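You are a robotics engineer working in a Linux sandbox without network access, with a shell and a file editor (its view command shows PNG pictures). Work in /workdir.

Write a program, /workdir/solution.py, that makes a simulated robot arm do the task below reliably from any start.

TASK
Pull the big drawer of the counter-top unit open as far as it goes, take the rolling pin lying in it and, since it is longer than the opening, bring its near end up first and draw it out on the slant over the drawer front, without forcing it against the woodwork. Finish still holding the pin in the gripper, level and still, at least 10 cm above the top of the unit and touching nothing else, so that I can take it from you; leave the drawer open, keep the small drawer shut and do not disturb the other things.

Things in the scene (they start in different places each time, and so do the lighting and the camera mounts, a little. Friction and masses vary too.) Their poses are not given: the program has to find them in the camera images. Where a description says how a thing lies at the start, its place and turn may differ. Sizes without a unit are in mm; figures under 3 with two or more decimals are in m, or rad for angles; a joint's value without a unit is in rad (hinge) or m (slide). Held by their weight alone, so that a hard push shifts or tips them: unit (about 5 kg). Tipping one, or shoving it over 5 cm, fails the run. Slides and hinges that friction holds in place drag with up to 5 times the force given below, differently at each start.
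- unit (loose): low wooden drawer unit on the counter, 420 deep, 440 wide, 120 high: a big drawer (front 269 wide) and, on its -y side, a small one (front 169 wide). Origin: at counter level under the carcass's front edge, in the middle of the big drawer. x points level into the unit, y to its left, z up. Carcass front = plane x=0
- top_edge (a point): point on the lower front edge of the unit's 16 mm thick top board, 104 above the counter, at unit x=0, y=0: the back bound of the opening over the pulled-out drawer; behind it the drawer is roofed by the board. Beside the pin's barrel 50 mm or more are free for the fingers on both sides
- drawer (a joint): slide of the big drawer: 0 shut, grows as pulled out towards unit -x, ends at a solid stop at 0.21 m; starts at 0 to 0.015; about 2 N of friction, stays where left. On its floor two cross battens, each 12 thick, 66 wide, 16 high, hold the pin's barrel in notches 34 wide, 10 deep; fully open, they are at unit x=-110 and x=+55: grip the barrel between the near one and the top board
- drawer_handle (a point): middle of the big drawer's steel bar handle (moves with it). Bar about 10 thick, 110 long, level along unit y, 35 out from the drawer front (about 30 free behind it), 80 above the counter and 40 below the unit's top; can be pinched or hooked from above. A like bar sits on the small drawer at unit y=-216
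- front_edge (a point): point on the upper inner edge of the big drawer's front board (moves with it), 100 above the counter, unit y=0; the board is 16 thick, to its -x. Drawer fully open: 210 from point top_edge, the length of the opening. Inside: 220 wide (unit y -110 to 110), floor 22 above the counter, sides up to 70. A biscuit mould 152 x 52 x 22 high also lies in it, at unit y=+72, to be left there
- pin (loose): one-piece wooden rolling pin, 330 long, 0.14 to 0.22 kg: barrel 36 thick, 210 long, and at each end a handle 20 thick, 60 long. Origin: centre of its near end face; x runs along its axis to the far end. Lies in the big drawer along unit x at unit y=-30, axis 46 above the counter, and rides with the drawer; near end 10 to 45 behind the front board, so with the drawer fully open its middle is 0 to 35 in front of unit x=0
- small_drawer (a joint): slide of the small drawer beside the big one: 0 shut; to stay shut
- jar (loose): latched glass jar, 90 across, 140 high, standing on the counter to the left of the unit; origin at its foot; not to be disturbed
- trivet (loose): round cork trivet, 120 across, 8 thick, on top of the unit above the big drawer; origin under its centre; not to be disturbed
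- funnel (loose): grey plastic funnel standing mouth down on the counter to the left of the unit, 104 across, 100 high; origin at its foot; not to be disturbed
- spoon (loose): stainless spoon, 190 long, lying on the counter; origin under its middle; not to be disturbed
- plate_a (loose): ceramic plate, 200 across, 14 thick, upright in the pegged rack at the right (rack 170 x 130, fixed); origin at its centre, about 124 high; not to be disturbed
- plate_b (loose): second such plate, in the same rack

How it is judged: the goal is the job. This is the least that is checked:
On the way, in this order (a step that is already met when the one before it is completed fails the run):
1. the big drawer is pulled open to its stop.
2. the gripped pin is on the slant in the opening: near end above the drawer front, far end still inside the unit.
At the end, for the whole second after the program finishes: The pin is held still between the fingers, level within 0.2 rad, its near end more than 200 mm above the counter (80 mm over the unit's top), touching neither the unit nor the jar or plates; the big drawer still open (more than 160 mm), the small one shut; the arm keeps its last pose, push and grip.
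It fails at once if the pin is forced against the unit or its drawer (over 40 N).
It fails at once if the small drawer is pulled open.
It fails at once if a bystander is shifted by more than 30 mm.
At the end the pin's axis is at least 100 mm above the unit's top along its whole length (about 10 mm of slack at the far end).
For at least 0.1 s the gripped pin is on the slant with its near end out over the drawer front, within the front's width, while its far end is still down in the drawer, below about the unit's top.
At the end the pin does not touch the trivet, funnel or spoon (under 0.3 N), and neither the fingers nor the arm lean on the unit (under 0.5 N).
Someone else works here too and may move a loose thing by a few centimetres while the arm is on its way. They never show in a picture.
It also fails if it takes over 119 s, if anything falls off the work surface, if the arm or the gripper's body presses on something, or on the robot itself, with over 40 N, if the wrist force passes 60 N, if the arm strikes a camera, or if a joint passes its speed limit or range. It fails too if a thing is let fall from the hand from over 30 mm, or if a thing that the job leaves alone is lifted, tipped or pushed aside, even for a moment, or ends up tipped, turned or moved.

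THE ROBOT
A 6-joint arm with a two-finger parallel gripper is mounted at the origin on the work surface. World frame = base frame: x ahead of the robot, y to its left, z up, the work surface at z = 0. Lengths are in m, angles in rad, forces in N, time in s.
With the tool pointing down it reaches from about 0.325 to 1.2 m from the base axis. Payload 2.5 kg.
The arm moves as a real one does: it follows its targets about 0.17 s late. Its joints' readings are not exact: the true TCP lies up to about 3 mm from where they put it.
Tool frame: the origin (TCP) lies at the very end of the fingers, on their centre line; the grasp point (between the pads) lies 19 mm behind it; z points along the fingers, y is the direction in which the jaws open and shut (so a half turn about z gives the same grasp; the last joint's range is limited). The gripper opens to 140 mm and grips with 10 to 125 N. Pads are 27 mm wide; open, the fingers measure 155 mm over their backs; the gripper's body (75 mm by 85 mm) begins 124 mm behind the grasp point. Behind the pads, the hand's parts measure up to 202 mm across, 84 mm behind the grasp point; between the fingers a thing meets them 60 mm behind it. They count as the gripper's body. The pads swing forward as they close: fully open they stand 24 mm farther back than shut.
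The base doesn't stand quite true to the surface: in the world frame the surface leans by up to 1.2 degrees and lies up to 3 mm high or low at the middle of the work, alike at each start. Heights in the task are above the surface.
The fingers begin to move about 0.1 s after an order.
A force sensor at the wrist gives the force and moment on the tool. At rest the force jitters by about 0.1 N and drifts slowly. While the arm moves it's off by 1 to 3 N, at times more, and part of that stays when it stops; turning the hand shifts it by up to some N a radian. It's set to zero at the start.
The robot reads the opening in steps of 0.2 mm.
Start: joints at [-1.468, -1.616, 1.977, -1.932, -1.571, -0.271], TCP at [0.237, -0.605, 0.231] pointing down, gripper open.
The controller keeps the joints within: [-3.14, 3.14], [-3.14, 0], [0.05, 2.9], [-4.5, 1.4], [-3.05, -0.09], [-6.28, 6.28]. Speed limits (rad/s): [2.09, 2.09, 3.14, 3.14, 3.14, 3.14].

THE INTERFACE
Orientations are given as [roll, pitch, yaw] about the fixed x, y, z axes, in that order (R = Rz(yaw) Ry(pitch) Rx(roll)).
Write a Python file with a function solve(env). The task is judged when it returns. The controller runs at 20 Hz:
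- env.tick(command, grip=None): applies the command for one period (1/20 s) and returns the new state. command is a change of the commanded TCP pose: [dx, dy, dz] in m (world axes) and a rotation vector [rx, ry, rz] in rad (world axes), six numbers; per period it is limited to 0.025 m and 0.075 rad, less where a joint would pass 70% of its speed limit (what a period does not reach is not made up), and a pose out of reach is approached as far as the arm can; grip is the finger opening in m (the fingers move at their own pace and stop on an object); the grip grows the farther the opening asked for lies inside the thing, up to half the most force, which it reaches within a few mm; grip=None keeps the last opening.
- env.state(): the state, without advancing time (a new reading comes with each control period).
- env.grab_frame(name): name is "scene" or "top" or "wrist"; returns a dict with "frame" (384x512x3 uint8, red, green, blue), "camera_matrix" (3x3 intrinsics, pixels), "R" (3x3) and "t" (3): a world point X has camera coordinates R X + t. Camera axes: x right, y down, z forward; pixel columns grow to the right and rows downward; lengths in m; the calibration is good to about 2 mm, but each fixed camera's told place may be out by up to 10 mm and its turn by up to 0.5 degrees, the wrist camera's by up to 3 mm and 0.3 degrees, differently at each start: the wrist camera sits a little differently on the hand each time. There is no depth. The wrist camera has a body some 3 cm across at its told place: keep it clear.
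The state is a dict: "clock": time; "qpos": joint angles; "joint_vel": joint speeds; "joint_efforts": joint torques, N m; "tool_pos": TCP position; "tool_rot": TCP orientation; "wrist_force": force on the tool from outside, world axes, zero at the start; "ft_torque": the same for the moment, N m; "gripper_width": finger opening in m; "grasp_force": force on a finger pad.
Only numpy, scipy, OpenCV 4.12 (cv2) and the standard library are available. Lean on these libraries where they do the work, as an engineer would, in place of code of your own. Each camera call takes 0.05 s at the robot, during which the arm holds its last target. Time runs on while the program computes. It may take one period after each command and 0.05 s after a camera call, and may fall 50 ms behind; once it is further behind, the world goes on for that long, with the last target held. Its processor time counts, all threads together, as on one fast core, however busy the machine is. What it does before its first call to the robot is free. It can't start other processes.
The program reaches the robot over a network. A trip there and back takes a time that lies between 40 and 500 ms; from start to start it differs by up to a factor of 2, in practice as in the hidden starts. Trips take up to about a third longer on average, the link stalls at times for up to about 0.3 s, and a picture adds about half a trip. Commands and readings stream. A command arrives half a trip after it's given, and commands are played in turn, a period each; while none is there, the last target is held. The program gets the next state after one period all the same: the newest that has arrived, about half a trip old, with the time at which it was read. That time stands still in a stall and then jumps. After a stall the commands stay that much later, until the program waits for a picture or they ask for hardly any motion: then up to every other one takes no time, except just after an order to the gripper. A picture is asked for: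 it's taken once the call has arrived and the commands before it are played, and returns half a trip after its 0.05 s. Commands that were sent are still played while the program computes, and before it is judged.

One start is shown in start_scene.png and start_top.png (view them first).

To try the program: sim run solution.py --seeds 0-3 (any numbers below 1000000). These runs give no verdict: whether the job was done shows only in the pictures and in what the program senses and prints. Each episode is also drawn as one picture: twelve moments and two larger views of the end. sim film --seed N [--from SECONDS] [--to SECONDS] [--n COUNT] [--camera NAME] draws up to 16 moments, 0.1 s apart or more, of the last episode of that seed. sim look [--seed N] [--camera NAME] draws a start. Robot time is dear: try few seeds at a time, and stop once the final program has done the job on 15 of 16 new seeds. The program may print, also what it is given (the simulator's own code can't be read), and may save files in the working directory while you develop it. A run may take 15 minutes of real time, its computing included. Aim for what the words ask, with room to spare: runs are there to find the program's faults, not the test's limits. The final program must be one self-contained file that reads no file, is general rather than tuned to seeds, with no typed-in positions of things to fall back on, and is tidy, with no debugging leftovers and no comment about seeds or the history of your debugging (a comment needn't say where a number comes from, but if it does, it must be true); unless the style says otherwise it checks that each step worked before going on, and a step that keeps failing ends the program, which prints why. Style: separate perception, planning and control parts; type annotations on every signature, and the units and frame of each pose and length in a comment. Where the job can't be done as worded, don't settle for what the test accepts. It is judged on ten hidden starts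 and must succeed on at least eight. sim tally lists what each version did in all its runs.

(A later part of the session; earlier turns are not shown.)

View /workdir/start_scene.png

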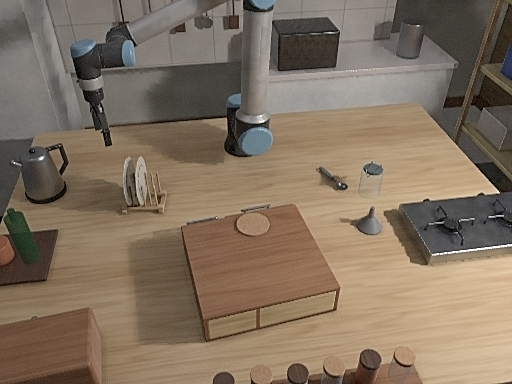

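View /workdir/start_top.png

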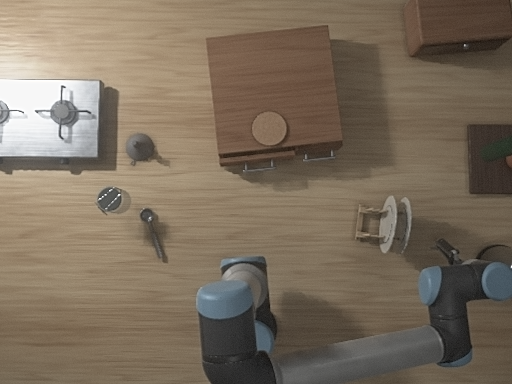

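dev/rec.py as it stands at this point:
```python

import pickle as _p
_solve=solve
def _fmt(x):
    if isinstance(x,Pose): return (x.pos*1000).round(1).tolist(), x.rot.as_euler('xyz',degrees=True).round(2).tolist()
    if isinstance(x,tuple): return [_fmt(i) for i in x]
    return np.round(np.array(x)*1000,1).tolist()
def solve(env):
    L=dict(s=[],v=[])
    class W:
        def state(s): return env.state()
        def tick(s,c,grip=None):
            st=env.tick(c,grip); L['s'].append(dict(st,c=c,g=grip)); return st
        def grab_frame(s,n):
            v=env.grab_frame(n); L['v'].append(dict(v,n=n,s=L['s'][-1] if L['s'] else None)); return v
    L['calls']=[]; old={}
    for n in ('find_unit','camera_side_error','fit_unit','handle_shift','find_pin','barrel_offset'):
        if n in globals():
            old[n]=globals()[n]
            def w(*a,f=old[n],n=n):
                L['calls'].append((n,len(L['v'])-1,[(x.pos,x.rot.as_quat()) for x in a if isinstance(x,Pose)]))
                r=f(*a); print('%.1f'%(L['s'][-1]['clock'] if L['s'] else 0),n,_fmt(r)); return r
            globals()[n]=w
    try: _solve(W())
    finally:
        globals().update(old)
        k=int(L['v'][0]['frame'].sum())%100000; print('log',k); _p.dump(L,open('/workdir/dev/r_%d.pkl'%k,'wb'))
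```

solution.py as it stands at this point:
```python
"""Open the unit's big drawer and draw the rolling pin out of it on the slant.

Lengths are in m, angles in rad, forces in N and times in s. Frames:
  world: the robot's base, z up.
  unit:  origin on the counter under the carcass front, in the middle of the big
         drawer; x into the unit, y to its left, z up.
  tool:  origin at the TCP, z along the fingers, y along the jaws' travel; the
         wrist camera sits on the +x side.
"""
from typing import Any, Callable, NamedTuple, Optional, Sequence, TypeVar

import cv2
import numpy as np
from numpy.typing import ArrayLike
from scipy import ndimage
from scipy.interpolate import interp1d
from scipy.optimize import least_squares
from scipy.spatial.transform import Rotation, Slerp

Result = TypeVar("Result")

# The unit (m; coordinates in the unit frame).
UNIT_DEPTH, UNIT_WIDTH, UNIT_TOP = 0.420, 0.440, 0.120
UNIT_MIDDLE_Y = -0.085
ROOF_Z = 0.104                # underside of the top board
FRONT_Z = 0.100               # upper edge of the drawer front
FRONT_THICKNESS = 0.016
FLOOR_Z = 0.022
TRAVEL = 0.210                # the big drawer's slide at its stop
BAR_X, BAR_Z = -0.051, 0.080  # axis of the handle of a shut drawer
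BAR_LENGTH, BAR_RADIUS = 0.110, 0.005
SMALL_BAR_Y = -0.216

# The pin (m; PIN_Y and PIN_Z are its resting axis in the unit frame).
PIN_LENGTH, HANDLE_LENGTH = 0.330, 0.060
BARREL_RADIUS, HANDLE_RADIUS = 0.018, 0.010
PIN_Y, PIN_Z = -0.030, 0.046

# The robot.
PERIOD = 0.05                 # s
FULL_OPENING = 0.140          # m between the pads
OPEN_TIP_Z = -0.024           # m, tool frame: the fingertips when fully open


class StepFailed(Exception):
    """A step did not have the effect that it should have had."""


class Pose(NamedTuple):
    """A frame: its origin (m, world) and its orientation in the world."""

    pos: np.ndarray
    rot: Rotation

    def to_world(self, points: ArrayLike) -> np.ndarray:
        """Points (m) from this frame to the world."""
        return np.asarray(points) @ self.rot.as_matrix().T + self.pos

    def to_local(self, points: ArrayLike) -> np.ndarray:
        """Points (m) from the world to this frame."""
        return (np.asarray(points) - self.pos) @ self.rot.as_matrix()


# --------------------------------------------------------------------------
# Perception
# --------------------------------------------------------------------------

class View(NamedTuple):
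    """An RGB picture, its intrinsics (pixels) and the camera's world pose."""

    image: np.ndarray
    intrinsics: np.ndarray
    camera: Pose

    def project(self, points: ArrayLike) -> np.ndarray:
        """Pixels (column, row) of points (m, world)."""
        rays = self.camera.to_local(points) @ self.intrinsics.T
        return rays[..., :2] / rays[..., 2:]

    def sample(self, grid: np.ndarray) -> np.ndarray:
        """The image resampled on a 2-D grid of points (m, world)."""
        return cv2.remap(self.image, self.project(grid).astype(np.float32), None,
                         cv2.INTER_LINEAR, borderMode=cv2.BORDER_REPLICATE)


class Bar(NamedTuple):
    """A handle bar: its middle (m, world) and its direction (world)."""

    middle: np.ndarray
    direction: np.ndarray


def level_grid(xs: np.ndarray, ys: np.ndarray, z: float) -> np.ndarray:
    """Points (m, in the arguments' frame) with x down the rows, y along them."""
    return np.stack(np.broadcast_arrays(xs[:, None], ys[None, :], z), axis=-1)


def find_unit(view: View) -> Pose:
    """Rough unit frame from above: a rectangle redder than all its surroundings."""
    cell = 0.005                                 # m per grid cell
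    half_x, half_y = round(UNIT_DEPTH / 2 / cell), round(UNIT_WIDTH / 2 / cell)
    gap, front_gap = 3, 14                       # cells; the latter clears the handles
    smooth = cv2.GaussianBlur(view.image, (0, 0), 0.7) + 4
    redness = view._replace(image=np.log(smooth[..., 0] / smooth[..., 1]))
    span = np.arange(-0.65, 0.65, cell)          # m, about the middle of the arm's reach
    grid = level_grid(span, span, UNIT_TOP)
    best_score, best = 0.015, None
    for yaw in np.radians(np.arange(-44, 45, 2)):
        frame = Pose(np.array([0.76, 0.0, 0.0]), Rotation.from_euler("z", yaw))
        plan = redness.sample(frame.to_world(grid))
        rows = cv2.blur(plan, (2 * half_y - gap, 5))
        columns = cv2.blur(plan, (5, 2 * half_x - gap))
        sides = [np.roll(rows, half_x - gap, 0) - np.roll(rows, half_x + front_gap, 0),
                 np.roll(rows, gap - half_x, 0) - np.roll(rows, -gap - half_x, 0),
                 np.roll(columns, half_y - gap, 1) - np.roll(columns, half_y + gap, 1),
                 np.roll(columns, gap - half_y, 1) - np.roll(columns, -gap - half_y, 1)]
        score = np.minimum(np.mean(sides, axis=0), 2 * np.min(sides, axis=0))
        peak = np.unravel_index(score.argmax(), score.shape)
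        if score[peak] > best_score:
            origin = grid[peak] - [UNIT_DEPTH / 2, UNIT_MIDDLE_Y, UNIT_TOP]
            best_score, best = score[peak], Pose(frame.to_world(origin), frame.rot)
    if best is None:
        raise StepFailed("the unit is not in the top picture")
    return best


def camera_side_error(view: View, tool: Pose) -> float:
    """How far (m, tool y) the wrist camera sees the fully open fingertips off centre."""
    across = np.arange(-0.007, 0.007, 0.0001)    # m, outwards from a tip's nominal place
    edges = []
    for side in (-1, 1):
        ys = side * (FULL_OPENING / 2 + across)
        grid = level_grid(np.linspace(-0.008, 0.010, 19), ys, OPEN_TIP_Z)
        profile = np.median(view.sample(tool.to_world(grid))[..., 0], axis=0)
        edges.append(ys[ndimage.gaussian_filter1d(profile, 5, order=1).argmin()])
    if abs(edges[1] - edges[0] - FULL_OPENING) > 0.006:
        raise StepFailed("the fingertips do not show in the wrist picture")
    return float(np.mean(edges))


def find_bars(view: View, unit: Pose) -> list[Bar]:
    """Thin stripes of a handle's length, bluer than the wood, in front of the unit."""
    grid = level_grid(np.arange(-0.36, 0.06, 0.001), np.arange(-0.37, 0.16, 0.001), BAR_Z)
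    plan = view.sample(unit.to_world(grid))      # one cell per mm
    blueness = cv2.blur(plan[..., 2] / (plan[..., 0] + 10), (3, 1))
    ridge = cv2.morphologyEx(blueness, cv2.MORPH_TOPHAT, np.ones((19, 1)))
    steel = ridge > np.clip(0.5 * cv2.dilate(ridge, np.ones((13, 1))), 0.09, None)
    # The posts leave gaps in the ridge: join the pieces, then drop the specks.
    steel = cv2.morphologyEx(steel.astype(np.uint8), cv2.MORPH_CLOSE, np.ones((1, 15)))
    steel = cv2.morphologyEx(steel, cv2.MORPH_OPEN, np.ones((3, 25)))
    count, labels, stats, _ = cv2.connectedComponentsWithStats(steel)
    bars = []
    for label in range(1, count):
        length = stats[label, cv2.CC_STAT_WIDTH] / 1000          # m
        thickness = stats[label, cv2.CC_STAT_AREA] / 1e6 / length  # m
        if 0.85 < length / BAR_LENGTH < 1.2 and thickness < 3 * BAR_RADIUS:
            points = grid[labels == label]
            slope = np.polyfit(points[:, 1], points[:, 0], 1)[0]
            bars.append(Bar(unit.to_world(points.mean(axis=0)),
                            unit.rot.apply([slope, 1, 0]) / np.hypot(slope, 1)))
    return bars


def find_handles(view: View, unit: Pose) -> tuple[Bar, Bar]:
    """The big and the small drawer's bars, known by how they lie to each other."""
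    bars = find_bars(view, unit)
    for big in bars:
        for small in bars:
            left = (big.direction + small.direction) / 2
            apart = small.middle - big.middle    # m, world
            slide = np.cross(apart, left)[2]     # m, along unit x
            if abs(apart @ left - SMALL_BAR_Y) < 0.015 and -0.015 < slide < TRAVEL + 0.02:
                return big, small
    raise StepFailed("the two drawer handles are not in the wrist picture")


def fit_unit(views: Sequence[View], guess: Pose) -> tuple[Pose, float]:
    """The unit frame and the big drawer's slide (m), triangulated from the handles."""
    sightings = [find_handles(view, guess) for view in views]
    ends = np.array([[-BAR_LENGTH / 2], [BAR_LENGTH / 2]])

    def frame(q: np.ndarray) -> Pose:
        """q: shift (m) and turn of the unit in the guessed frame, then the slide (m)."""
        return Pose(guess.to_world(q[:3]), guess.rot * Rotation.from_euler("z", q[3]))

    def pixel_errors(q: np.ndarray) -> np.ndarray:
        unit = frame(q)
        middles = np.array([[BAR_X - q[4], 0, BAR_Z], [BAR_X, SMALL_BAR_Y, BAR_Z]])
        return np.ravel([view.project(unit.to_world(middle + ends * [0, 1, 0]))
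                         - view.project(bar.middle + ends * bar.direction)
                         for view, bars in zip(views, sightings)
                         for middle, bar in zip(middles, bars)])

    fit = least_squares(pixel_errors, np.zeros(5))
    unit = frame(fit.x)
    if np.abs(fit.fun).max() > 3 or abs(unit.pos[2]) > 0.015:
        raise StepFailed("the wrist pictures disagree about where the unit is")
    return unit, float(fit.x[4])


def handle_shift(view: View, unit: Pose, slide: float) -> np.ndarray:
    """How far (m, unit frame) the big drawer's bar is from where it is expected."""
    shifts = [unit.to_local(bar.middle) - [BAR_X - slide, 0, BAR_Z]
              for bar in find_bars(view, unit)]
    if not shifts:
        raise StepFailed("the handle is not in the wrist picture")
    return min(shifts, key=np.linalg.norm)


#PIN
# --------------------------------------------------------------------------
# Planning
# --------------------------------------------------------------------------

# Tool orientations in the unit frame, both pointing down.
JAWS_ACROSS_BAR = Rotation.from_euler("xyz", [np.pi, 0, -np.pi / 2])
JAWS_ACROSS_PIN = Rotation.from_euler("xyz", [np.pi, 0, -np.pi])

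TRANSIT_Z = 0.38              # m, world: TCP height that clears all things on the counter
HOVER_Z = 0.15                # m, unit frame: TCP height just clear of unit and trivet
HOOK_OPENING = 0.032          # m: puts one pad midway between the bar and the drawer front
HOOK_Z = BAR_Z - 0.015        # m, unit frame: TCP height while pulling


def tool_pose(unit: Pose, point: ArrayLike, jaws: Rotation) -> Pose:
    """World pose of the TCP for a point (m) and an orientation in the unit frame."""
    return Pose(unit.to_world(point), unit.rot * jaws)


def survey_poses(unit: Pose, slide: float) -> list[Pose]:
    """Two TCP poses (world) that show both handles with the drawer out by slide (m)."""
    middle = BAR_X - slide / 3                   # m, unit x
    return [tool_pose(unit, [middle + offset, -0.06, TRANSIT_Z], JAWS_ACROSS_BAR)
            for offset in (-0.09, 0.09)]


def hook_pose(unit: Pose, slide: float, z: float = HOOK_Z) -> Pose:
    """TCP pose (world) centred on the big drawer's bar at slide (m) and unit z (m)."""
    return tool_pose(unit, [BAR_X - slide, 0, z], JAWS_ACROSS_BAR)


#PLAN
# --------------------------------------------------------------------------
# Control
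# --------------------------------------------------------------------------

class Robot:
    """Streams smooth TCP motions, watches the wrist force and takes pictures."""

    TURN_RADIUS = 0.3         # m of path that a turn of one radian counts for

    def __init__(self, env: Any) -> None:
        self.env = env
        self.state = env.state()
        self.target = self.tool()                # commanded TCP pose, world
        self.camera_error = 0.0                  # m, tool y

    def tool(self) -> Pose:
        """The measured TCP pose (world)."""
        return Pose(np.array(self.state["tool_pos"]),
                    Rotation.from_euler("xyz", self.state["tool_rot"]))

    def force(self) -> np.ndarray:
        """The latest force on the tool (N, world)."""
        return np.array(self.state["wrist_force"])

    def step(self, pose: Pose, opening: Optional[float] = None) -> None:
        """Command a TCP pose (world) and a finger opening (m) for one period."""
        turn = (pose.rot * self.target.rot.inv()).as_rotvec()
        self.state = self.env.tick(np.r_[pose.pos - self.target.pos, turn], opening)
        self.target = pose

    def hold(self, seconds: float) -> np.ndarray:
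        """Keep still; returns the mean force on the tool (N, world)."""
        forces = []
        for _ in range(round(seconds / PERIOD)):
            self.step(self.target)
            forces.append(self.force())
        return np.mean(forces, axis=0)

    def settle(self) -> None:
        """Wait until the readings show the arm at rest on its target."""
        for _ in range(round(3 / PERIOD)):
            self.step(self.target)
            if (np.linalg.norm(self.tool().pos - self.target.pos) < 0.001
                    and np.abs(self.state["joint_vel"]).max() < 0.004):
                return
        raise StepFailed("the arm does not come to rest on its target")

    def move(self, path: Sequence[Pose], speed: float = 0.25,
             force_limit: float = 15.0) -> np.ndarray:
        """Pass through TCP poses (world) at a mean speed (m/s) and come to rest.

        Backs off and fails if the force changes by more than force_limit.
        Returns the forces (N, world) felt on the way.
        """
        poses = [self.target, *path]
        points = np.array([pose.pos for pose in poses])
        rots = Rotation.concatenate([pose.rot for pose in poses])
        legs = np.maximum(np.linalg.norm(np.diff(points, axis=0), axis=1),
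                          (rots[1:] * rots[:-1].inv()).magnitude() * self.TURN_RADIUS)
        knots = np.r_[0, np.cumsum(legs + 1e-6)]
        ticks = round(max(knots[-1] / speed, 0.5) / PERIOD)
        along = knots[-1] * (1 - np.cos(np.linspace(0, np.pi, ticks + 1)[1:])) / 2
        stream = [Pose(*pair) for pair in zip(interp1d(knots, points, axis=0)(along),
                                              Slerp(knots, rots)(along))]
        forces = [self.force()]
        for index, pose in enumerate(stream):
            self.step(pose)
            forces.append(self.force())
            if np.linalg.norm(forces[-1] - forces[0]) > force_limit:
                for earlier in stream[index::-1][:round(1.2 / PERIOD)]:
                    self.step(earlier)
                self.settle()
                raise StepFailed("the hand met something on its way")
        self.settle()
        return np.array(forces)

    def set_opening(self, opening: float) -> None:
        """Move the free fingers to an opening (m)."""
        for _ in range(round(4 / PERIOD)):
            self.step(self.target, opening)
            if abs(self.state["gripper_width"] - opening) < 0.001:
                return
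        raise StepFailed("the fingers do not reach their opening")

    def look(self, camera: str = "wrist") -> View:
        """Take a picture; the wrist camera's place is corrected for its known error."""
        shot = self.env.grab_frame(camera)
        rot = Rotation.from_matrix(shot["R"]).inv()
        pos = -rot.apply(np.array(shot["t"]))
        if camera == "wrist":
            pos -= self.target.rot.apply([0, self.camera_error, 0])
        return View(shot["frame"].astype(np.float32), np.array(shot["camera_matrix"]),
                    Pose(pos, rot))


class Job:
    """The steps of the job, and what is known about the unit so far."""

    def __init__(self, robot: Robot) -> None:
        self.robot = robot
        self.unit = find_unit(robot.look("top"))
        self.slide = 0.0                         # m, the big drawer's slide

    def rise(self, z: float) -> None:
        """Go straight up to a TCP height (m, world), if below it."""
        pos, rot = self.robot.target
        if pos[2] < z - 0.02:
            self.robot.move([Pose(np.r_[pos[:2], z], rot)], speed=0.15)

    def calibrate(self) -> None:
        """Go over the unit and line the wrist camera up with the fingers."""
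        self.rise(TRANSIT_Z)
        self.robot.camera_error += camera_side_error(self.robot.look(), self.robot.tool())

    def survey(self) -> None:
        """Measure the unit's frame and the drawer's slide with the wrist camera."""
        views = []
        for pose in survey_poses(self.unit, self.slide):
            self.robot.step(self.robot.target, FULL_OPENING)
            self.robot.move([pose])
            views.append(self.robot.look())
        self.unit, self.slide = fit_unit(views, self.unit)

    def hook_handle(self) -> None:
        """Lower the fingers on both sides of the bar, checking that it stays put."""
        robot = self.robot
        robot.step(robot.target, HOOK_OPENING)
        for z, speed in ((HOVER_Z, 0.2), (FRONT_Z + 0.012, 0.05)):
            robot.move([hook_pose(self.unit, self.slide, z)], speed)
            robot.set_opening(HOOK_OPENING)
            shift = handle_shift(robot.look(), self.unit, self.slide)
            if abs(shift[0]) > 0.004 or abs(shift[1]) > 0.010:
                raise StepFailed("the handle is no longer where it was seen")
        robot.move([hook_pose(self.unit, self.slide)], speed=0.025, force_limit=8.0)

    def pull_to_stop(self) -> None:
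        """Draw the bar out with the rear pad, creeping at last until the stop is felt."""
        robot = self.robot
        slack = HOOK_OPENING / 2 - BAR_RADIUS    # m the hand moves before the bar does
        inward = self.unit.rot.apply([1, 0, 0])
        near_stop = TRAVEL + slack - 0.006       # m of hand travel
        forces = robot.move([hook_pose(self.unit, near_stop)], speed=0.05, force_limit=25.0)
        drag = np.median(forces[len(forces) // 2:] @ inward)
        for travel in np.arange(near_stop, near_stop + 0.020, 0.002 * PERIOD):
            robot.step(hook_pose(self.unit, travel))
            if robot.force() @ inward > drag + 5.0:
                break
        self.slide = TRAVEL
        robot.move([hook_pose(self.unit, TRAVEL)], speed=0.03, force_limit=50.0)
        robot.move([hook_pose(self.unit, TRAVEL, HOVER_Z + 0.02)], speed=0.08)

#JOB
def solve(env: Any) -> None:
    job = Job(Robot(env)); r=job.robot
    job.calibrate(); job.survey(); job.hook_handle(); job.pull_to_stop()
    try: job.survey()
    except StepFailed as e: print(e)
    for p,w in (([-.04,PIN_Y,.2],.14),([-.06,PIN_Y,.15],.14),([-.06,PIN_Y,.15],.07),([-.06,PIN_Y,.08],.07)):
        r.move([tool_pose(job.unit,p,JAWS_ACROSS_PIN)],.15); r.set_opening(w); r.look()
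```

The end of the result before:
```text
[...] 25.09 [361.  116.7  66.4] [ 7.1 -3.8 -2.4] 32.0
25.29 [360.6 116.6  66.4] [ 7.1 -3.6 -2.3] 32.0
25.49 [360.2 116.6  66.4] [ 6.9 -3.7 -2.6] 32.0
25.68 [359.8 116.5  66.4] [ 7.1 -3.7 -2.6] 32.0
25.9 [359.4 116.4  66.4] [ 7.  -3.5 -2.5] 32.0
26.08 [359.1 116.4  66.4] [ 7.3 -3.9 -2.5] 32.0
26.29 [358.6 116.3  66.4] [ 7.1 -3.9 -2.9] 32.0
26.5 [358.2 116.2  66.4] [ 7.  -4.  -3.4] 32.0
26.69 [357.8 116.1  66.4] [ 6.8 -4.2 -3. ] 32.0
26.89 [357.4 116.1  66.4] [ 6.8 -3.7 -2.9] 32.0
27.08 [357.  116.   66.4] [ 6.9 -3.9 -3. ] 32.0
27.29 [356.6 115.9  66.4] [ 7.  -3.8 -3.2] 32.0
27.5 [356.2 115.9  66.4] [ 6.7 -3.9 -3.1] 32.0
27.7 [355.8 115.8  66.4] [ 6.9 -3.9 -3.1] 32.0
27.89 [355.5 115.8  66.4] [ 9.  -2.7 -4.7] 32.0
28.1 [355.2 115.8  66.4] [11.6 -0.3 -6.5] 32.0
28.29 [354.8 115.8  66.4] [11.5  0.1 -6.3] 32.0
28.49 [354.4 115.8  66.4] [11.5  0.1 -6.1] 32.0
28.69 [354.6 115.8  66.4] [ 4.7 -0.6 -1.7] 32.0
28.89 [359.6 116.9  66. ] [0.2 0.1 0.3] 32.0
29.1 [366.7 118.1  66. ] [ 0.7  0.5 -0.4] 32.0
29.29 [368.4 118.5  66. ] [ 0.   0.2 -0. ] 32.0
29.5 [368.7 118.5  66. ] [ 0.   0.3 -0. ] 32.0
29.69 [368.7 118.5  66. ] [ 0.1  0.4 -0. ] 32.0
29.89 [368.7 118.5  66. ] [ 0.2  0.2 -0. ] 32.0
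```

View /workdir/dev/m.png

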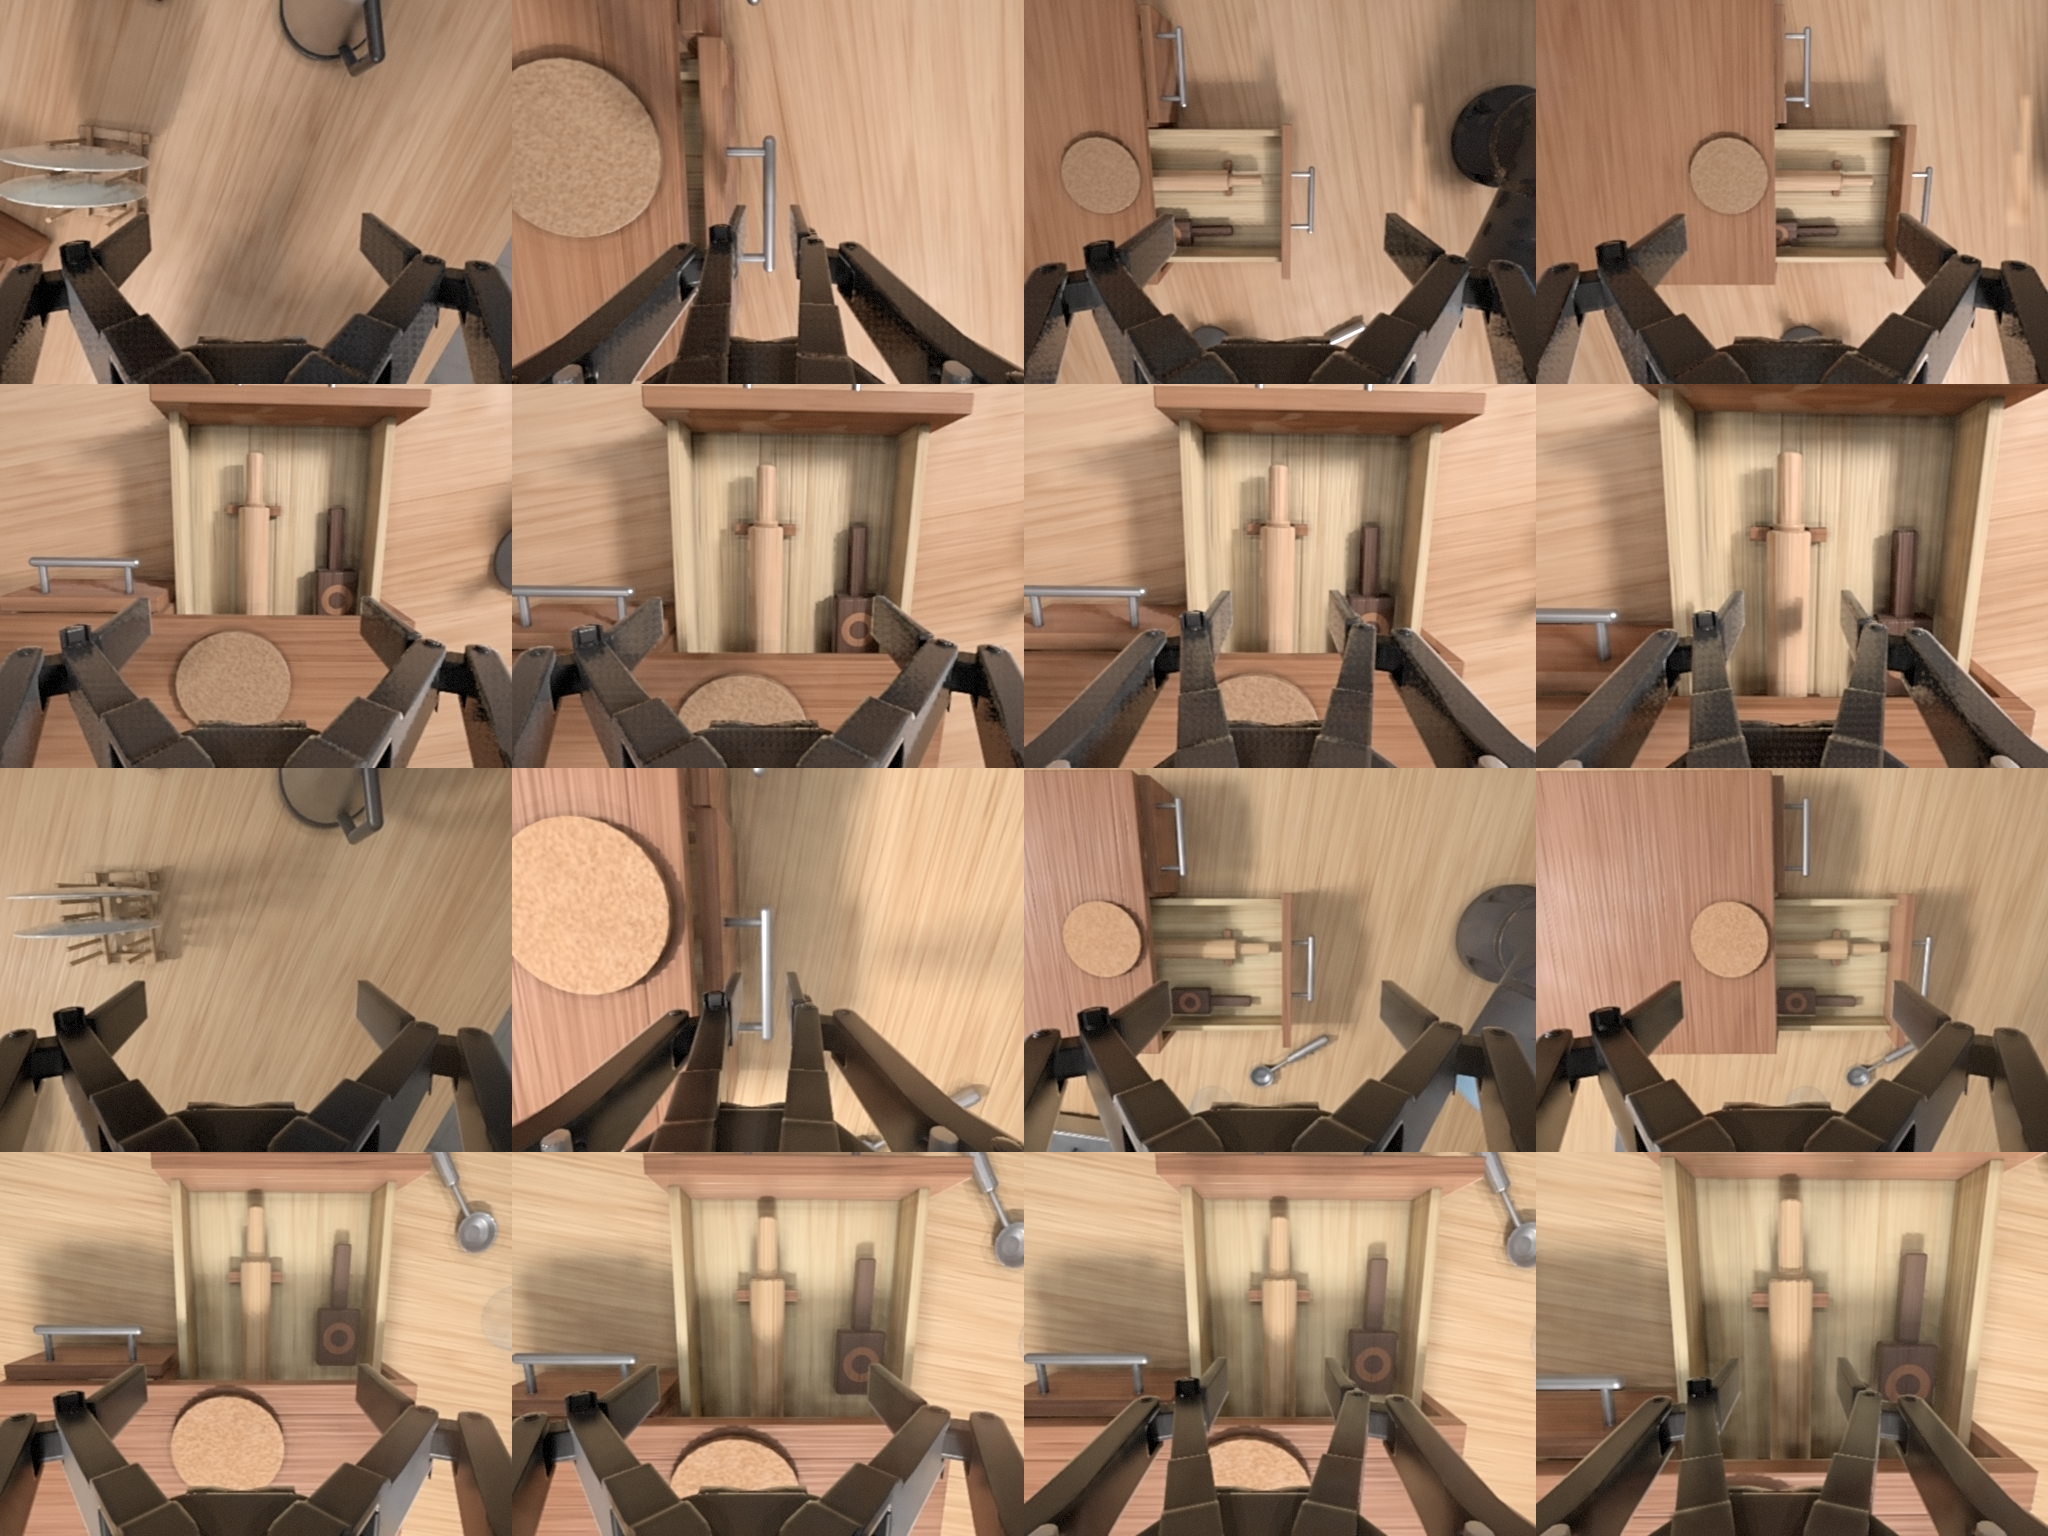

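```bash
cd /workdir; sim tally; cd dev; cat > ld.py <<'E'
import sys,pickle,glob; sys.path.insert(0,'/workdir'); sys.dont_write_bytecode=True
from solution import *
np.set_printoptions(suppress=True,linewidth=160)
def mk(v):
    rot=Rotation.from_matrix(v['R']).inv(); return View(v['frame'].astype(np.float32),v['camera_matrix'],Pose(-rot.apply(v['t']),rot))
def tp(s): return Pose(s['tool_pos'],Rotation.from_euler('xyz',s['tool_rot']))
def load(k): return pickle.load(open('/workdir/dev/r_%s.pkl'%k,'rb'))
E
python3 -c "
from ld import *
R=[]
for k in (25598,75440):
    L=load(k); row=[]
    for i,z in ((9,.15),(11,.08)):
        t=tp(L['v'][i]['s']); r=t.rot*JAWS_ACROSS_PIN.inv(); u=Pose(t.pos-r.apply([-.06,PIN_Y,z]),r)
        p=mk(L['v'][i]).sample(u.to_world(level_grid(np.arange(-.23,.02,.0005),PIN_Y+np.arange(-.06,.06,.0005),PIN_Z)))
        row.append(p[...,::-1]); l=np.log(p+4)
        for m in (l[...,0]-l[...,1], l[...,0]-1.5*l[...,1]+.5*l[...,2]):
            print(np.median(m[280:400,100:140]),np.median(m[280:400,30:70]))
            row.append(np.dstack([np.clip((m-np.median(m))*1200+60,0,255)]*3))
    R.append(np.hstack(row))
cv2.imwrite('m.png',np.vstack(R).astype(np.uint8))"
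```

View /workdir/dev/m.png

```text
version 1, dev/p0.py: 2 runs, on seeds 0-1; peak wrist force 0 N, highest fall 0 mm, largest shift of a thing to be left alone 0 mm
version 2, dev/p1.py: 4 runs, on seeds 0-1,6,11; peak wrist force 2 N, highest fall 0 mm, largest shift of a thing to be left alone 0 mm
version 3, dev/run.py: 2 runs, on seeds 0-1; peak wrist force 14 N, highest fall 0 mm, largest shift of a thing to be left alone 206 mm
The program as it stands hasn't run.
0.19831085 0.17619276
0.103034616 0.054031134
0.20201159 0.17077208
0.1051625 0.053759098
0.18060684 0.12722373
0.06326449 0.0065199137
0.18180728 0.129349
0.064635634 0.0065757036
```

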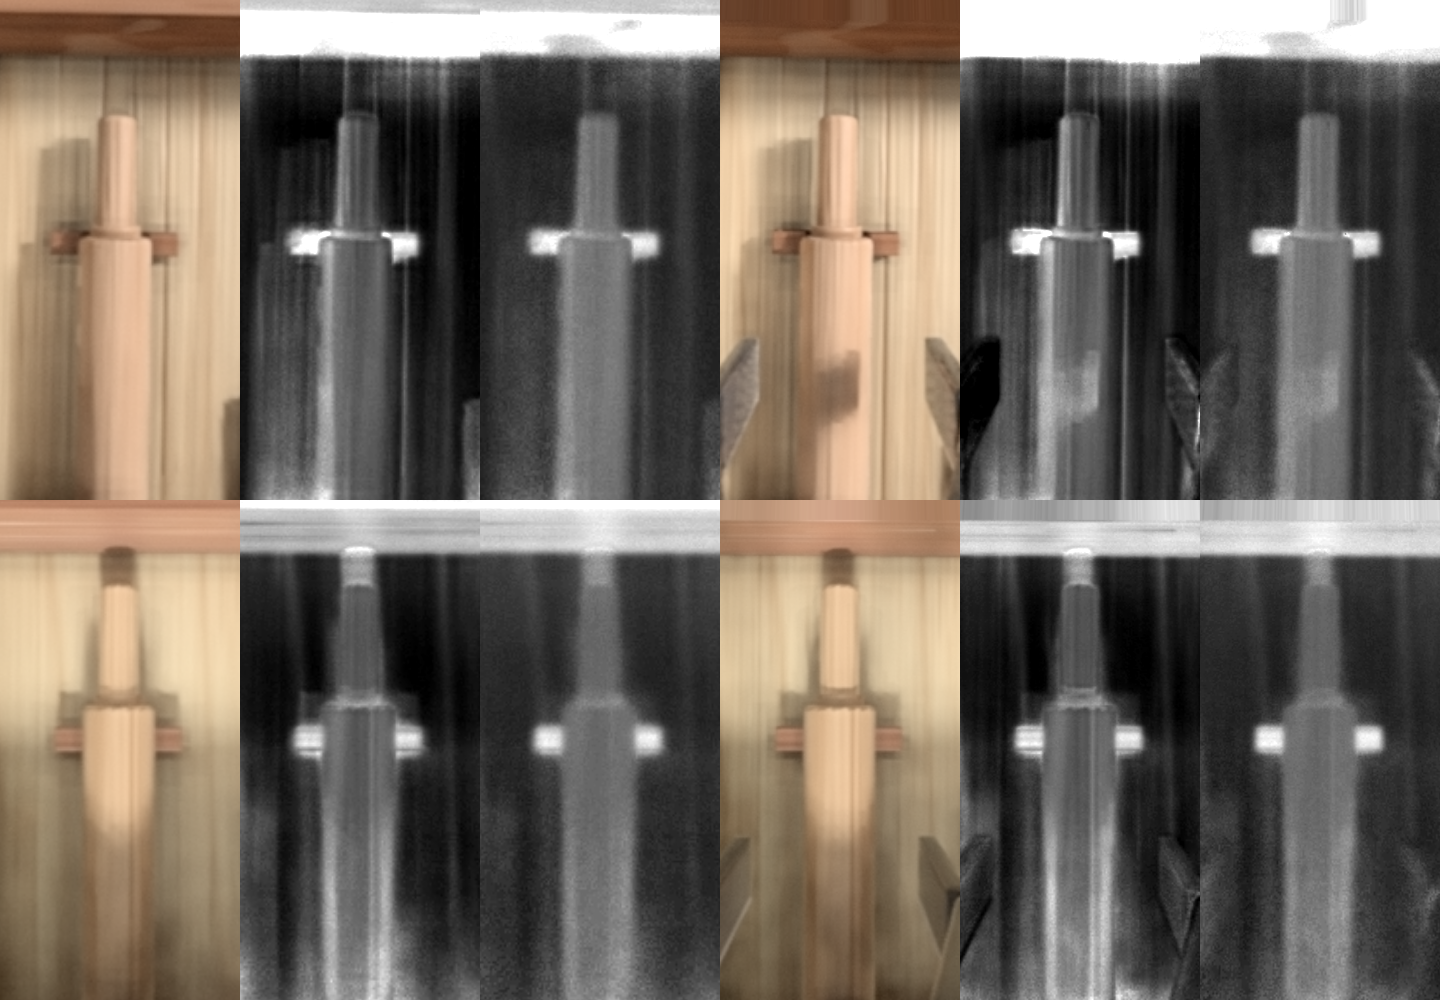

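```bash
cd /workdir; cat > dev/ed.py <<'EOF'
s=open('solution.py').read()
def rep(a,b):
    global s
    assert s.count(a)==1,a
    s=s.replace(a,b)
rep('#PIN\n','''def pinkness(image: np.ndarray) -> np.ndarray:
    """A hue that shadows hardly change: low on the drawer's floor, higher on pin and unit."""
    return np.log(image + 4) @ [1.0, -1.5, 0.5]


def find_opening(view: View, unit: Pose) -> tuple[float, float]:
    """Unit x (m) of the open drawer's front board and of the top board's edge."""
    beside_pin = PIN_Y + np.r_[-0.045:-0.022:0.001, 0.022:0.045:0.001]
    bounds = []
    for nominal, z, sign in ((-TRAVEL, FLOOR_Z, -1), (0.0, ROOF_Z, 1)):
        xs = nominal + np.arange(-0.05, 0.05, 0.0005)
        hue = pinkness(view.sample(unit.to_world(level_grid(xs, beside_pin, z))))
        edge = sign * ndimage.gaussian_filter1d(np.median(hue, axis=1), 3, order=1)
        if edge.max() < 0.003:
            raise StepFailed("the drawer's opening is not in the wrist picture")
        bounds.append(float(xs[edge.argmax()]))
    return bounds[0], bounds[1]


def align_to_pin(view: View, unit: Pose) -> Pose:
    """The unit frame, shifted sideways and turned to fit the pin in the open drawer."""
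    cell = 0.00025                               # m
    offsets = np.arange(-0.065, 0.065, cell)     # m, sideways from the expected axis
    # Stretches (unit x in m, radius) that are handle or barrel wherever the pin lies.
    bands = [(-0.153, HANDLE_RADIUS), (-0.085, BARREL_RADIUS),
             (-0.055, BARREL_RADIUS), (-0.025, BARREL_RADIUS)]
    centres = []
    for x, radius in bands:
        grid = level_grid(x + np.linspace(-0.01, 0.01, 21), PIN_Y + offsets, PIN_Z)
        hue = pinkness(view.sample(unit.to_world(grid))).mean(axis=0)
        edge = ndimage.gaussian_filter1d(hue, 0.0015 / cell, order=1)
        reach = round(radius / cell)
        rising, falling = np.roll(edge, reach), -np.roll(edge, -reach)
        centres.append((x, offsets[(rising.clip(0) * falling.clip(0)).argmax()]))
    xs, ys = np.transpose(centres)
    slope, offset = np.polyfit(xs, ys, 1)
    if np.abs(slope * xs + offset - ys).max() > 0.002 or np.abs(ys).max() > 0.045:
        raise StepFailed("the pin is not in the wrist picture")
    rot = unit.rot * Rotation.from_euler("z", np.arctan(slope))
    return Pose(unit.to_world([0, PIN_Y + offset, 0]) - rot.apply([0, PIN_Y, 0]), rot)


def find_pin_end(view: View, unit: Pose) -> float:
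    """Unit x (m) of the pin's near end: an edge with the barrel's shoulder behind it."""
    cell = 0.001                                 # m
    xs = np.arange(-TRAVEL, -0.07, cell)
    ys = PIN_Y + HANDLE_RADIUS * np.linspace(-0.7, 0.7, 15)
    strip = view.sample(unit.to_world(level_grid(xs, ys, PIN_Z + HANDLE_RADIUS))).mean(axis=1)
    shade = np.abs(ndimage.gaussian_filter1d(np.log(strip[:, 1] + 4), 1, order=1))
    shade = ndimage.gaussian_filter1d(shade, 1.5)
    tip = shade + 3 * ndimage.gaussian_filter1d(pinkness(strip), 2, order=1).clip(0)
    score = tip * np.roll(shade, -round(HANDLE_LENGTH / cell))
    possible = (xs > 0.004 - TRAVEL) & (xs < 0.060 - TRAVEL)
    return float(xs[possible][score[possible].argmax()])


''')
rep('#PLAN\n','''def grasp_pose(unit: Pose, z: float = GRASP_Z) -> Pose:
    """TCP pose (world) centred on the pin's barrel, at unit z (m)."""
    return tool_pose(unit, [GRASP_X, PIN_Y, z], JAWS_ACROSS_PIN)


def carry_pose(unit: Pose, near_x: float, far_x: float, far_z: float, slant: float) -> Pose:
    """TCP pose (world) that puts the held pin's far end at unit far_x, far_z (m).

    near_x (m, unit frame) is where the near end lay when the pin was gripped;
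    slant is the angle by which that end is raised.
    """
    tilt = Rotation.from_euler("y", slant)
    far_to_tcp = tilt.apply([GRASP_X - near_x - PIN_LENGTH, 0, GRASP_Z - PIN_Z])
    return tool_pose(unit, far_to_tcp + [far_x, PIN_Y, far_z], tilt * JAWS_ACROSS_PIN)


def slant_under_roof(far_x: float, far_z: float) -> float:
    """Steepest slant that keeps clear of the top board, for a far end (m, unit frame)."""
    bearing = np.arctan2(ROOF_Z - far_z, far_x)
    margin = np.arcsin((BARREL_RADIUS + ROOF_CLEARANCE) / np.hypot(far_x, ROOF_Z - far_z))
    return float(min(bearing - margin, MAX_SLANT))


def draw_out_path(unit: Pose, near_x: float) -> list[Pose]:
    """TCP poses (world): raise the near end about the far one, then draw the pin out."""
    start_x, low_z = near_x + PIN_LENGTH, PIN_Z + 0.002
    path = [carry_pose(unit, near_x, start_x, low_z, slant)
            for slant in np.linspace(0, slant_under_roof(start_x, low_z), 6)]
    for far_x in np.linspace(start_x, EXIT_X, 25)[1:]:
        far_z = np.interp(far_x, [EXIT_X, 0.08], [EXIT_Z, low_z])
        path.append(carry_pose(unit, near_x, far_x, far_z, slant_under_roof(far_x, far_z)))
    return path


def offer_path(unit: Pose, near_x: float) -> list[Pose]:
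    """TCP poses (world): lift the freed pin above the unit, then level it there."""
    return [carry_pose(unit, near_x, EXIT_X, UNIT_TOP + 0.06, MAX_SLANT),
            carry_pose(unit, near_x, PIN_LENGTH - TRAVEL, OFFER_Z, 0.0)]


''')
rep('''HOOK_Z = BAR_Z - 0.015        # m, unit frame: TCP height while pulling
''','''HOOK_Z = BAR_Z - 0.013        # m, unit frame: TCP height at the bar of the shut drawer
HOOK_SINK = 0.035             # m down per m pulled, so that pad friction never lifts the unit
GRASP_OPENING = 0.070         # m
GRASP_X = -0.065              # m, unit frame: between the near batten and the top board
GRASP_Z = PIN_Z - 0.014       # m, unit frame: TCP height, about 0.01 over the drawer's floor
ROOF_CLEARANCE = 0.011        # m; leaves about as much room over the drawer front
MAX_SLANT = 0.35              # rad
EXIT_X, EXIT_Z = -0.040, 0.070  # m, unit frame: the pin's far end once clear of the roof
OFFER_Z = UNIT_TOP + 0.16     # m, unit frame: the pin's axis at the end
''')
rep('''    middle = BAR_X - slide / 3                   # m, unit x
    return [tool_pose(unit, [middle + offset, -0.06, TRANSIT_Z], JAWS_ACROSS_BAR)
            for offset in (-0.09, 0.09)]
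''','''    outer_x = BAR_X - max(slide - 0.03, 0.07)    # m, unit frame
    return [tool_pose(unit, [x, -0.08, TRANSIT_Z], JAWS_ACROSS_BAR)
            for x in (outer_x, outer_x + 0.14)]
''')
rep('''def hook_pose(unit: Pose, slide: float, z: float = HOOK_Z) -> Pose:
    """TCP pose (world) centred on the big drawer's bar at slide (m) and unit z (m)."""
    return tool_pose(unit, [BAR_X - slide, 0, z], JAWS_ACROSS_BAR)
''','''def over_bar_pose(unit: Pose, slide: float, z: float) -> Pose:
    """TCP pose (world) at unit z (m), centred on the big drawer's bar at slide (m)."""
    return tool_pose(unit, [BAR_X - slide, 0, z], JAWS_ACROSS_BAR)


def hook_pose(unit: Pose, slide: float) -> Pose:
    """TCP pose (world) with a pad on either side of the bar at slide (m)."""
    return over_bar_pose(unit, slide, HOOK_Z - HOOK_SINK * slide)
''')
rep('''tool: Pose) -> float:
    """How far (m, tool y) the wrist camera sees the fully open fingertips off centre."""''','''tool: Pose) -> Optional[float]:
    """How far (m, tool y) the fully open fingertips appear off centre; None if unseen."""''')
rep('''        raise StepFailed("the fingertips do not show in the wrist picture")''','''        return None''')
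rep('''        self.camera_error = 0.0                  # m, tool y''','''        self.camera_errors: list[float] = []     # m, tool y''')
rep('''        Backs off and fails if''','''        Retraces its way and fails if''')
rep("stream[index::-1][:round(1.2 / PERIOD)]","stream[index::-1]")
rep('''Optional, Sequence, TypeVar''','''Optional, Sequence''')
rep('''Result = TypeVar("Result")

''','')
s=s[:s.index('    def look(')]+'''    def look(self, camera: str = "wrist") -> View:
        """Take a picture; the wrist camera's place is corrected by the fingertips."""
        shot = self.env.grab_frame(camera)
        rot = Rotation.from_matrix(shot["R"]).inv()
        pos = -rot.apply(np.array(shot["t"]))    # m, world
        view = View(shot["frame"].astype(np.float32), np.array(shot["camera_matrix"]),
                    Pose(pos, rot))
        if camera != "wrist":
            return view
        if self.state["gripper_width"] > FULL_OPENING - 0.001:
            error = camera_side_error(view, self.tool())
            if error is not None:
                self.camera_errors.append(error)
        shift = self.target.rot.apply([0, np.median(self.camera_errors or [0.0]), 0])
        return view._replace(camera=Pose(pos - shift, rot))


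class Job:
    """The steps of the job, and what is known about the unit and the pin so far."""

    TRIES = 3
    LAST_RETRY = 85.0         # s: a later retry could not finish in time

    unit: Pose                # the unit frame, world
    near_x: float             # m, unit frame: the resting pin's near end

    def __init__(self, robot: Robot) -> None:
        self.robot = robot
        self.slide = 0.0      # m: how far the big drawer is out
        self.drag = 0.0       # N: the drawer's friction

    def run(self) -> None:
        """Do the steps in turn, giving each a few tries."""
        steps: list[tuple[str, Callable[[], None]]] = [
            ("finding the unit", self.locate_unit),
            ("opening the drawer", self.open_drawer),
            ("drawing out the pin", self.take_pin),
            ("holding up the pin", self.offer_pin)]
        for name, step in steps:
            for attempt in range(1, self.TRIES + 1):
                try:
                    step()
                    break
                except StepFailed as reason:
                    if attempt == self.TRIES or self.robot.state["clock"] > self.LAST_RETRY:
                        raise StepFailed(f"{name}: {reason}") from reason
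                    print(f"Trying again, {name}: {reason}")

    def rise(self, z: float) -> None:
        """Go straight up to a TCP height (m, world), if well below it."""
        pos, rot = self.robot.target
        if pos[2] < z - 0.02:
            self.robot.move([Pose(np.r_[pos[:2], z], rot)], speed=0.15)

    def locate_unit(self) -> None:
        """Find the unit roughly, with the top camera."""
        self.unit = find_unit(self.robot.look("top"))

    def open_drawer(self) -> None:
        """Pull the big drawer out and see that the opening has its full length."""
        self.rise(TRANSIT_Z)
        self.survey()
        self.hook_handle()
        self.pull_to_stop()
        self.measure_opening()
        if self.slide < TRAVEL - 0.006:
            raise StepFailed(f"the drawer is out by only {self.slide:.3f} m")

    def survey(self) -> None:
        """Measure the unit's frame and the drawer's slide from two wrist pictures."""
        self.robot.step(self.robot.target, FULL_OPENING)
        views = []
        for index in range(2):
            self.robot.move([survey_poses(self.unit, self.slide)[index]])
            views.append(self.robot.look())
            self.unit, self.slide = fit_unit(views, self.unit)

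    def hook_handle(self) -> None:
        """Lower the fingers on both sides of the bar, checking that it stays put."""
        robot = self.robot
        robot.step(robot.target, HOOK_OPENING)
        for z, speed in ((HOVER_Z, 0.2), (FRONT_Z + 0.012, 0.05)):
            robot.move([over_bar_pose(self.unit, self.slide, z)], speed)
            robot.set_opening(HOOK_OPENING)
            shift = handle_shift(robot.look(), self.unit, self.slide)
            self.unit = Pose(self.unit.to_world(shift), self.unit.rot)
            if abs(shift[0]) > 0.004 or abs(shift[1]) > 0.008:
                raise StepFailed("the handle is no longer where it was seen")
        robot.move([hook_pose(self.unit, self.slide)], speed=0.025, force_limit=8.0)

    def pull_to_stop(self) -> None:
        """Draw the bar out with the rear pad, creeping at last until the stop is felt."""
        robot = self.robot
        inward = self.unit.rot.apply([1, 0, 0])
        at_stop = TRAVEL + HOOK_OPENING / 2 - BAR_RADIUS   # m: the hand leads the bar
        creep = np.arange(at_stop - 0.005, at_stop + 0.008, 0.002 * PERIOD)
        unloaded = robot.hold(0.2)
        forces = robot.move([hook_pose(self.unit, creep[0])], speed=0.04, force_limit=30.0)
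        self.drag = max(self.drag, np.median((forces[len(forces) // 2:] - unloaded) @ inward))
        for travel in creep:
            robot.step(hook_pose(self.unit, travel))
            if (robot.force() - unloaded) @ inward > self.drag + 4.0:
                break
        self.slide = TRAVEL
        robot.move([hook_pose(self.unit, TRAVEL)], speed=0.03, force_limit=np.inf)
        robot.move([over_bar_pose(self.unit, TRAVEL, HOVER_Z)], speed=0.08)

    def measure_opening(self) -> None:
        """From over the open drawer, measure the unit's frame and the slide anew."""
        self.robot.step(self.robot.target, FULL_OPENING)
        self.robot.move([grasp_pose(self.unit, HOVER_Z + 0.03)])
        self.robot.set_opening(FULL_OPENING)
        view = self.robot.look()
        unit = align_to_pin(view, self.unit)
        front_x, roof_x = find_opening(view, unit)
        self.unit = Pose(unit.to_world([roof_x, 0, 0]), unit.rot)
        self.slide = roof_x - front_x
        self.near_x = find_pin_end(view, self.unit)

    def take_pin(self) -> None:
        """Grip the pin and draw it out; if that fails, lay it back and look again."""
        robot = self.robot
        try:
            self.grip_pin()
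            robot.move(draw_out_path(self.unit, self.near_x), speed=0.025, force_limit=10.0)
        except StepFailed:
            if robot.state["grasp_force"] > 1.0 and not self.at_grasp():
                raise
            robot.set_opening(GRASP_OPENING)
            self.rise(HOVER_Z)
            self.measure_opening()
            raise

    def at_grasp(self) -> bool:
        """Whether the hand is where the pin rests in its notches."""
        return np.linalg.norm(self.robot.tool().pos - grasp_pose(self.unit).pos) < 0.005

    def grip_pin(self) -> None:
        """Centre the fingers on the barrel from close by and shut them gently."""
        robot = self.robot
        robot.set_opening(GRASP_OPENING)
        for z in (HOVER_Z, PIN_Z + 0.04):
            robot.move([grasp_pose(self.unit, z)], speed=0.06, force_limit=8.0)
            view = robot.look()
            unit = align_to_pin(view, self.unit)
            if (np.linalg.norm(unit.pos - self.unit.pos) > 0.005
                    or abs(find_pin_end(view, unit) - self.near_x) > 0.010):
                raise StepFailed("the pin is no longer where it was seen")
            self.unit = unit
        robot.move([grasp_pose(self.unit)], speed=0.025, force_limit=8.0)
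        robot.set_opening(2 * BARREL_RADIUS + 0.008)
        for opening in np.linspace(2 * BARREL_RADIUS + 0.008, BARREL_RADIUS, 40):
            robot.step(robot.target, opening)
        robot.hold(1.0)
        self.check_grip()

    def check_grip(self) -> None:
        """Fail unless the pads press on something as thick as the barrel."""
        width, force = self.robot.state["gripper_width"], self.robot.state["grasp_force"]
        if abs(width - 2 * BARREL_RADIUS) > 0.006 or force < 15.0:
            raise StepFailed(f"the pin is not held (opening {width:.3f} m, {force:.0f} N)")

    def offer_pin(self) -> None:
        """Hold the pin level and still, well above the unit."""
        self.check_grip()
        for pose in offer_path(self.unit, self.near_x):
            self.robot.move([pose], speed=0.07, force_limit=10.0)
        self.robot.hold(1.0)
        self.check_grip()


def solve(env: Any) -> None:
    """Open the drawer, draw the pin out and hold it up to be taken."""
    try:
        Job(Robot(env)).run()
    except StepFailed as reason:
        print(f"Stopped while {reason}")
    else:
        print("The pin is ready to be taken.")
'''
open('solution.py','w').write(s)
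EOF
python3 dev/ed.py
sed -i "s/'camera_side_error','fit_unit','handle_shift','find_pin','barrel_offset'/'fit_unit','handle_shift','align_to_pin','find_opening','find_pin_end'/" dev/rec.py
python3 - <<'E'
s=open('/workdir/dev/rec.py').read()
s=s.replace("    try: _solve(W())\n","""    cg=Job.check_grip
    def cg2(self):
        r=self.robot; print('%.1f'%r.state['clock'],'grip',r.state['gripper_width'],round(r.state['grasp_force'],1),r.force().round(1)); r.look(); cg(self)
    Job.check_grip=cg2
    try:
        _solve(W()); W().grab_frame('scene'); W().grab_frame('top')
""").replace("globals().update(old)","globals().update(old); Job.check_grip=cg")
open('/workdir/dev/rec.py','w').write(s)
E
cd dev; cat > t3.py <<'E'
from ld import *
for k in (25598,75440):
    L=load(k)
    for i,x,z in ((8,-.04,.2),(9,-.06,.15),(10,-.06,.15),(11,-.06,.08)):
        t=tp(L['v'][i]['s']); r=t.rot*JAWS_ACROSS_PIN.inv(); u=Pose(t.pos-r.apply([x,PIN_Y,z]),r); v=mk(L['v'][i])
        u=align_to_pin(v,u); print((u.pos*1e3).round(1),u.rot.as_euler('xyz',degrees=True).round(2),round(find_pin_end(v,u),4),np.round(find_opening(v,u),4) if i<10 else '')
# path clearances
U=Pose(np.zeros(3),Rotation.identity())
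for nx in (-.2,-.183,-.165):
    s=np.linspace(0,.33,331); r=np.where((s>=.06)&(s<=.27),.018,.01)
    P=grasp_pose(U).to_local(np.vstack([np.c_[nx+s,0*s+PIN_Y,PIN_Z+g*r] for g in(-1,1)]))
    def d(Q,b): return np.hypot(np.maximum(np.maximum(b[0]-Q[:,0],Q[:,0]-b[1]),0),np.maximum(np.maximum(b[2]-Q[:,2],Q[:,2]-b[3]),0)).min()
    B=dict(roof=(0,.4,.104,.128),front=(-.226,-.21,0,.1),floor=(-.2,.2,0,.022),batten=(.049,.061,0,.028))
    print(nx,{n:round(1e3*min(d(p.to_world(P),b) for p in (draw_out_path(U,nx)+offer_path(U,nx))[3:]),1) for n,b in B.items()})
E
python3 t3.py
```

```text
[636.1 -14.5  -1.2] [  0.     0.   -11.35] -0.171 [-0.2075  0.0025]
[636.1 -13.4  -1.1] [  0.     0.   -10.96] -0.171 [-0.2075  0.0025]
[636.1 -13.3  -1.2] [  0.     0.   -10.97] -0.171 
[636.2 -13.6  -1.1] [  0.     0.   -11.19] -0.171 
[623.3 163.2  -0.3] [ 0.    0.   10.47] -0.186 [-0.2095 -0.0005]
[623.5 163.   -0.3] [ 0.    0.   10.23] -0.186 [-0.2095 -0.001 ]
[623.5 163.   -0.4] [ 0.    0.   10.24] -0.186 
[623.4 163.4  -0.3] [ 0.    0.   10.27] -0.186 
-0.2 {'roof': np.float64(11.0), 'front': np.float64(11.0), 'floor': np.float64(15.3), 'batten': np.float64(10.1)}
-0.183 {'roof': np.float64(11.0), 'front': np.float64(11.2), 'floor': np.float64(14.5), 'batten': np.float64(11.1)}
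-0.165 {'roof': np.float64(11.0), 'front': np.float64(10.8), 'floor': np.float64(13.8), 'batten': np.float64(11.9)}
```

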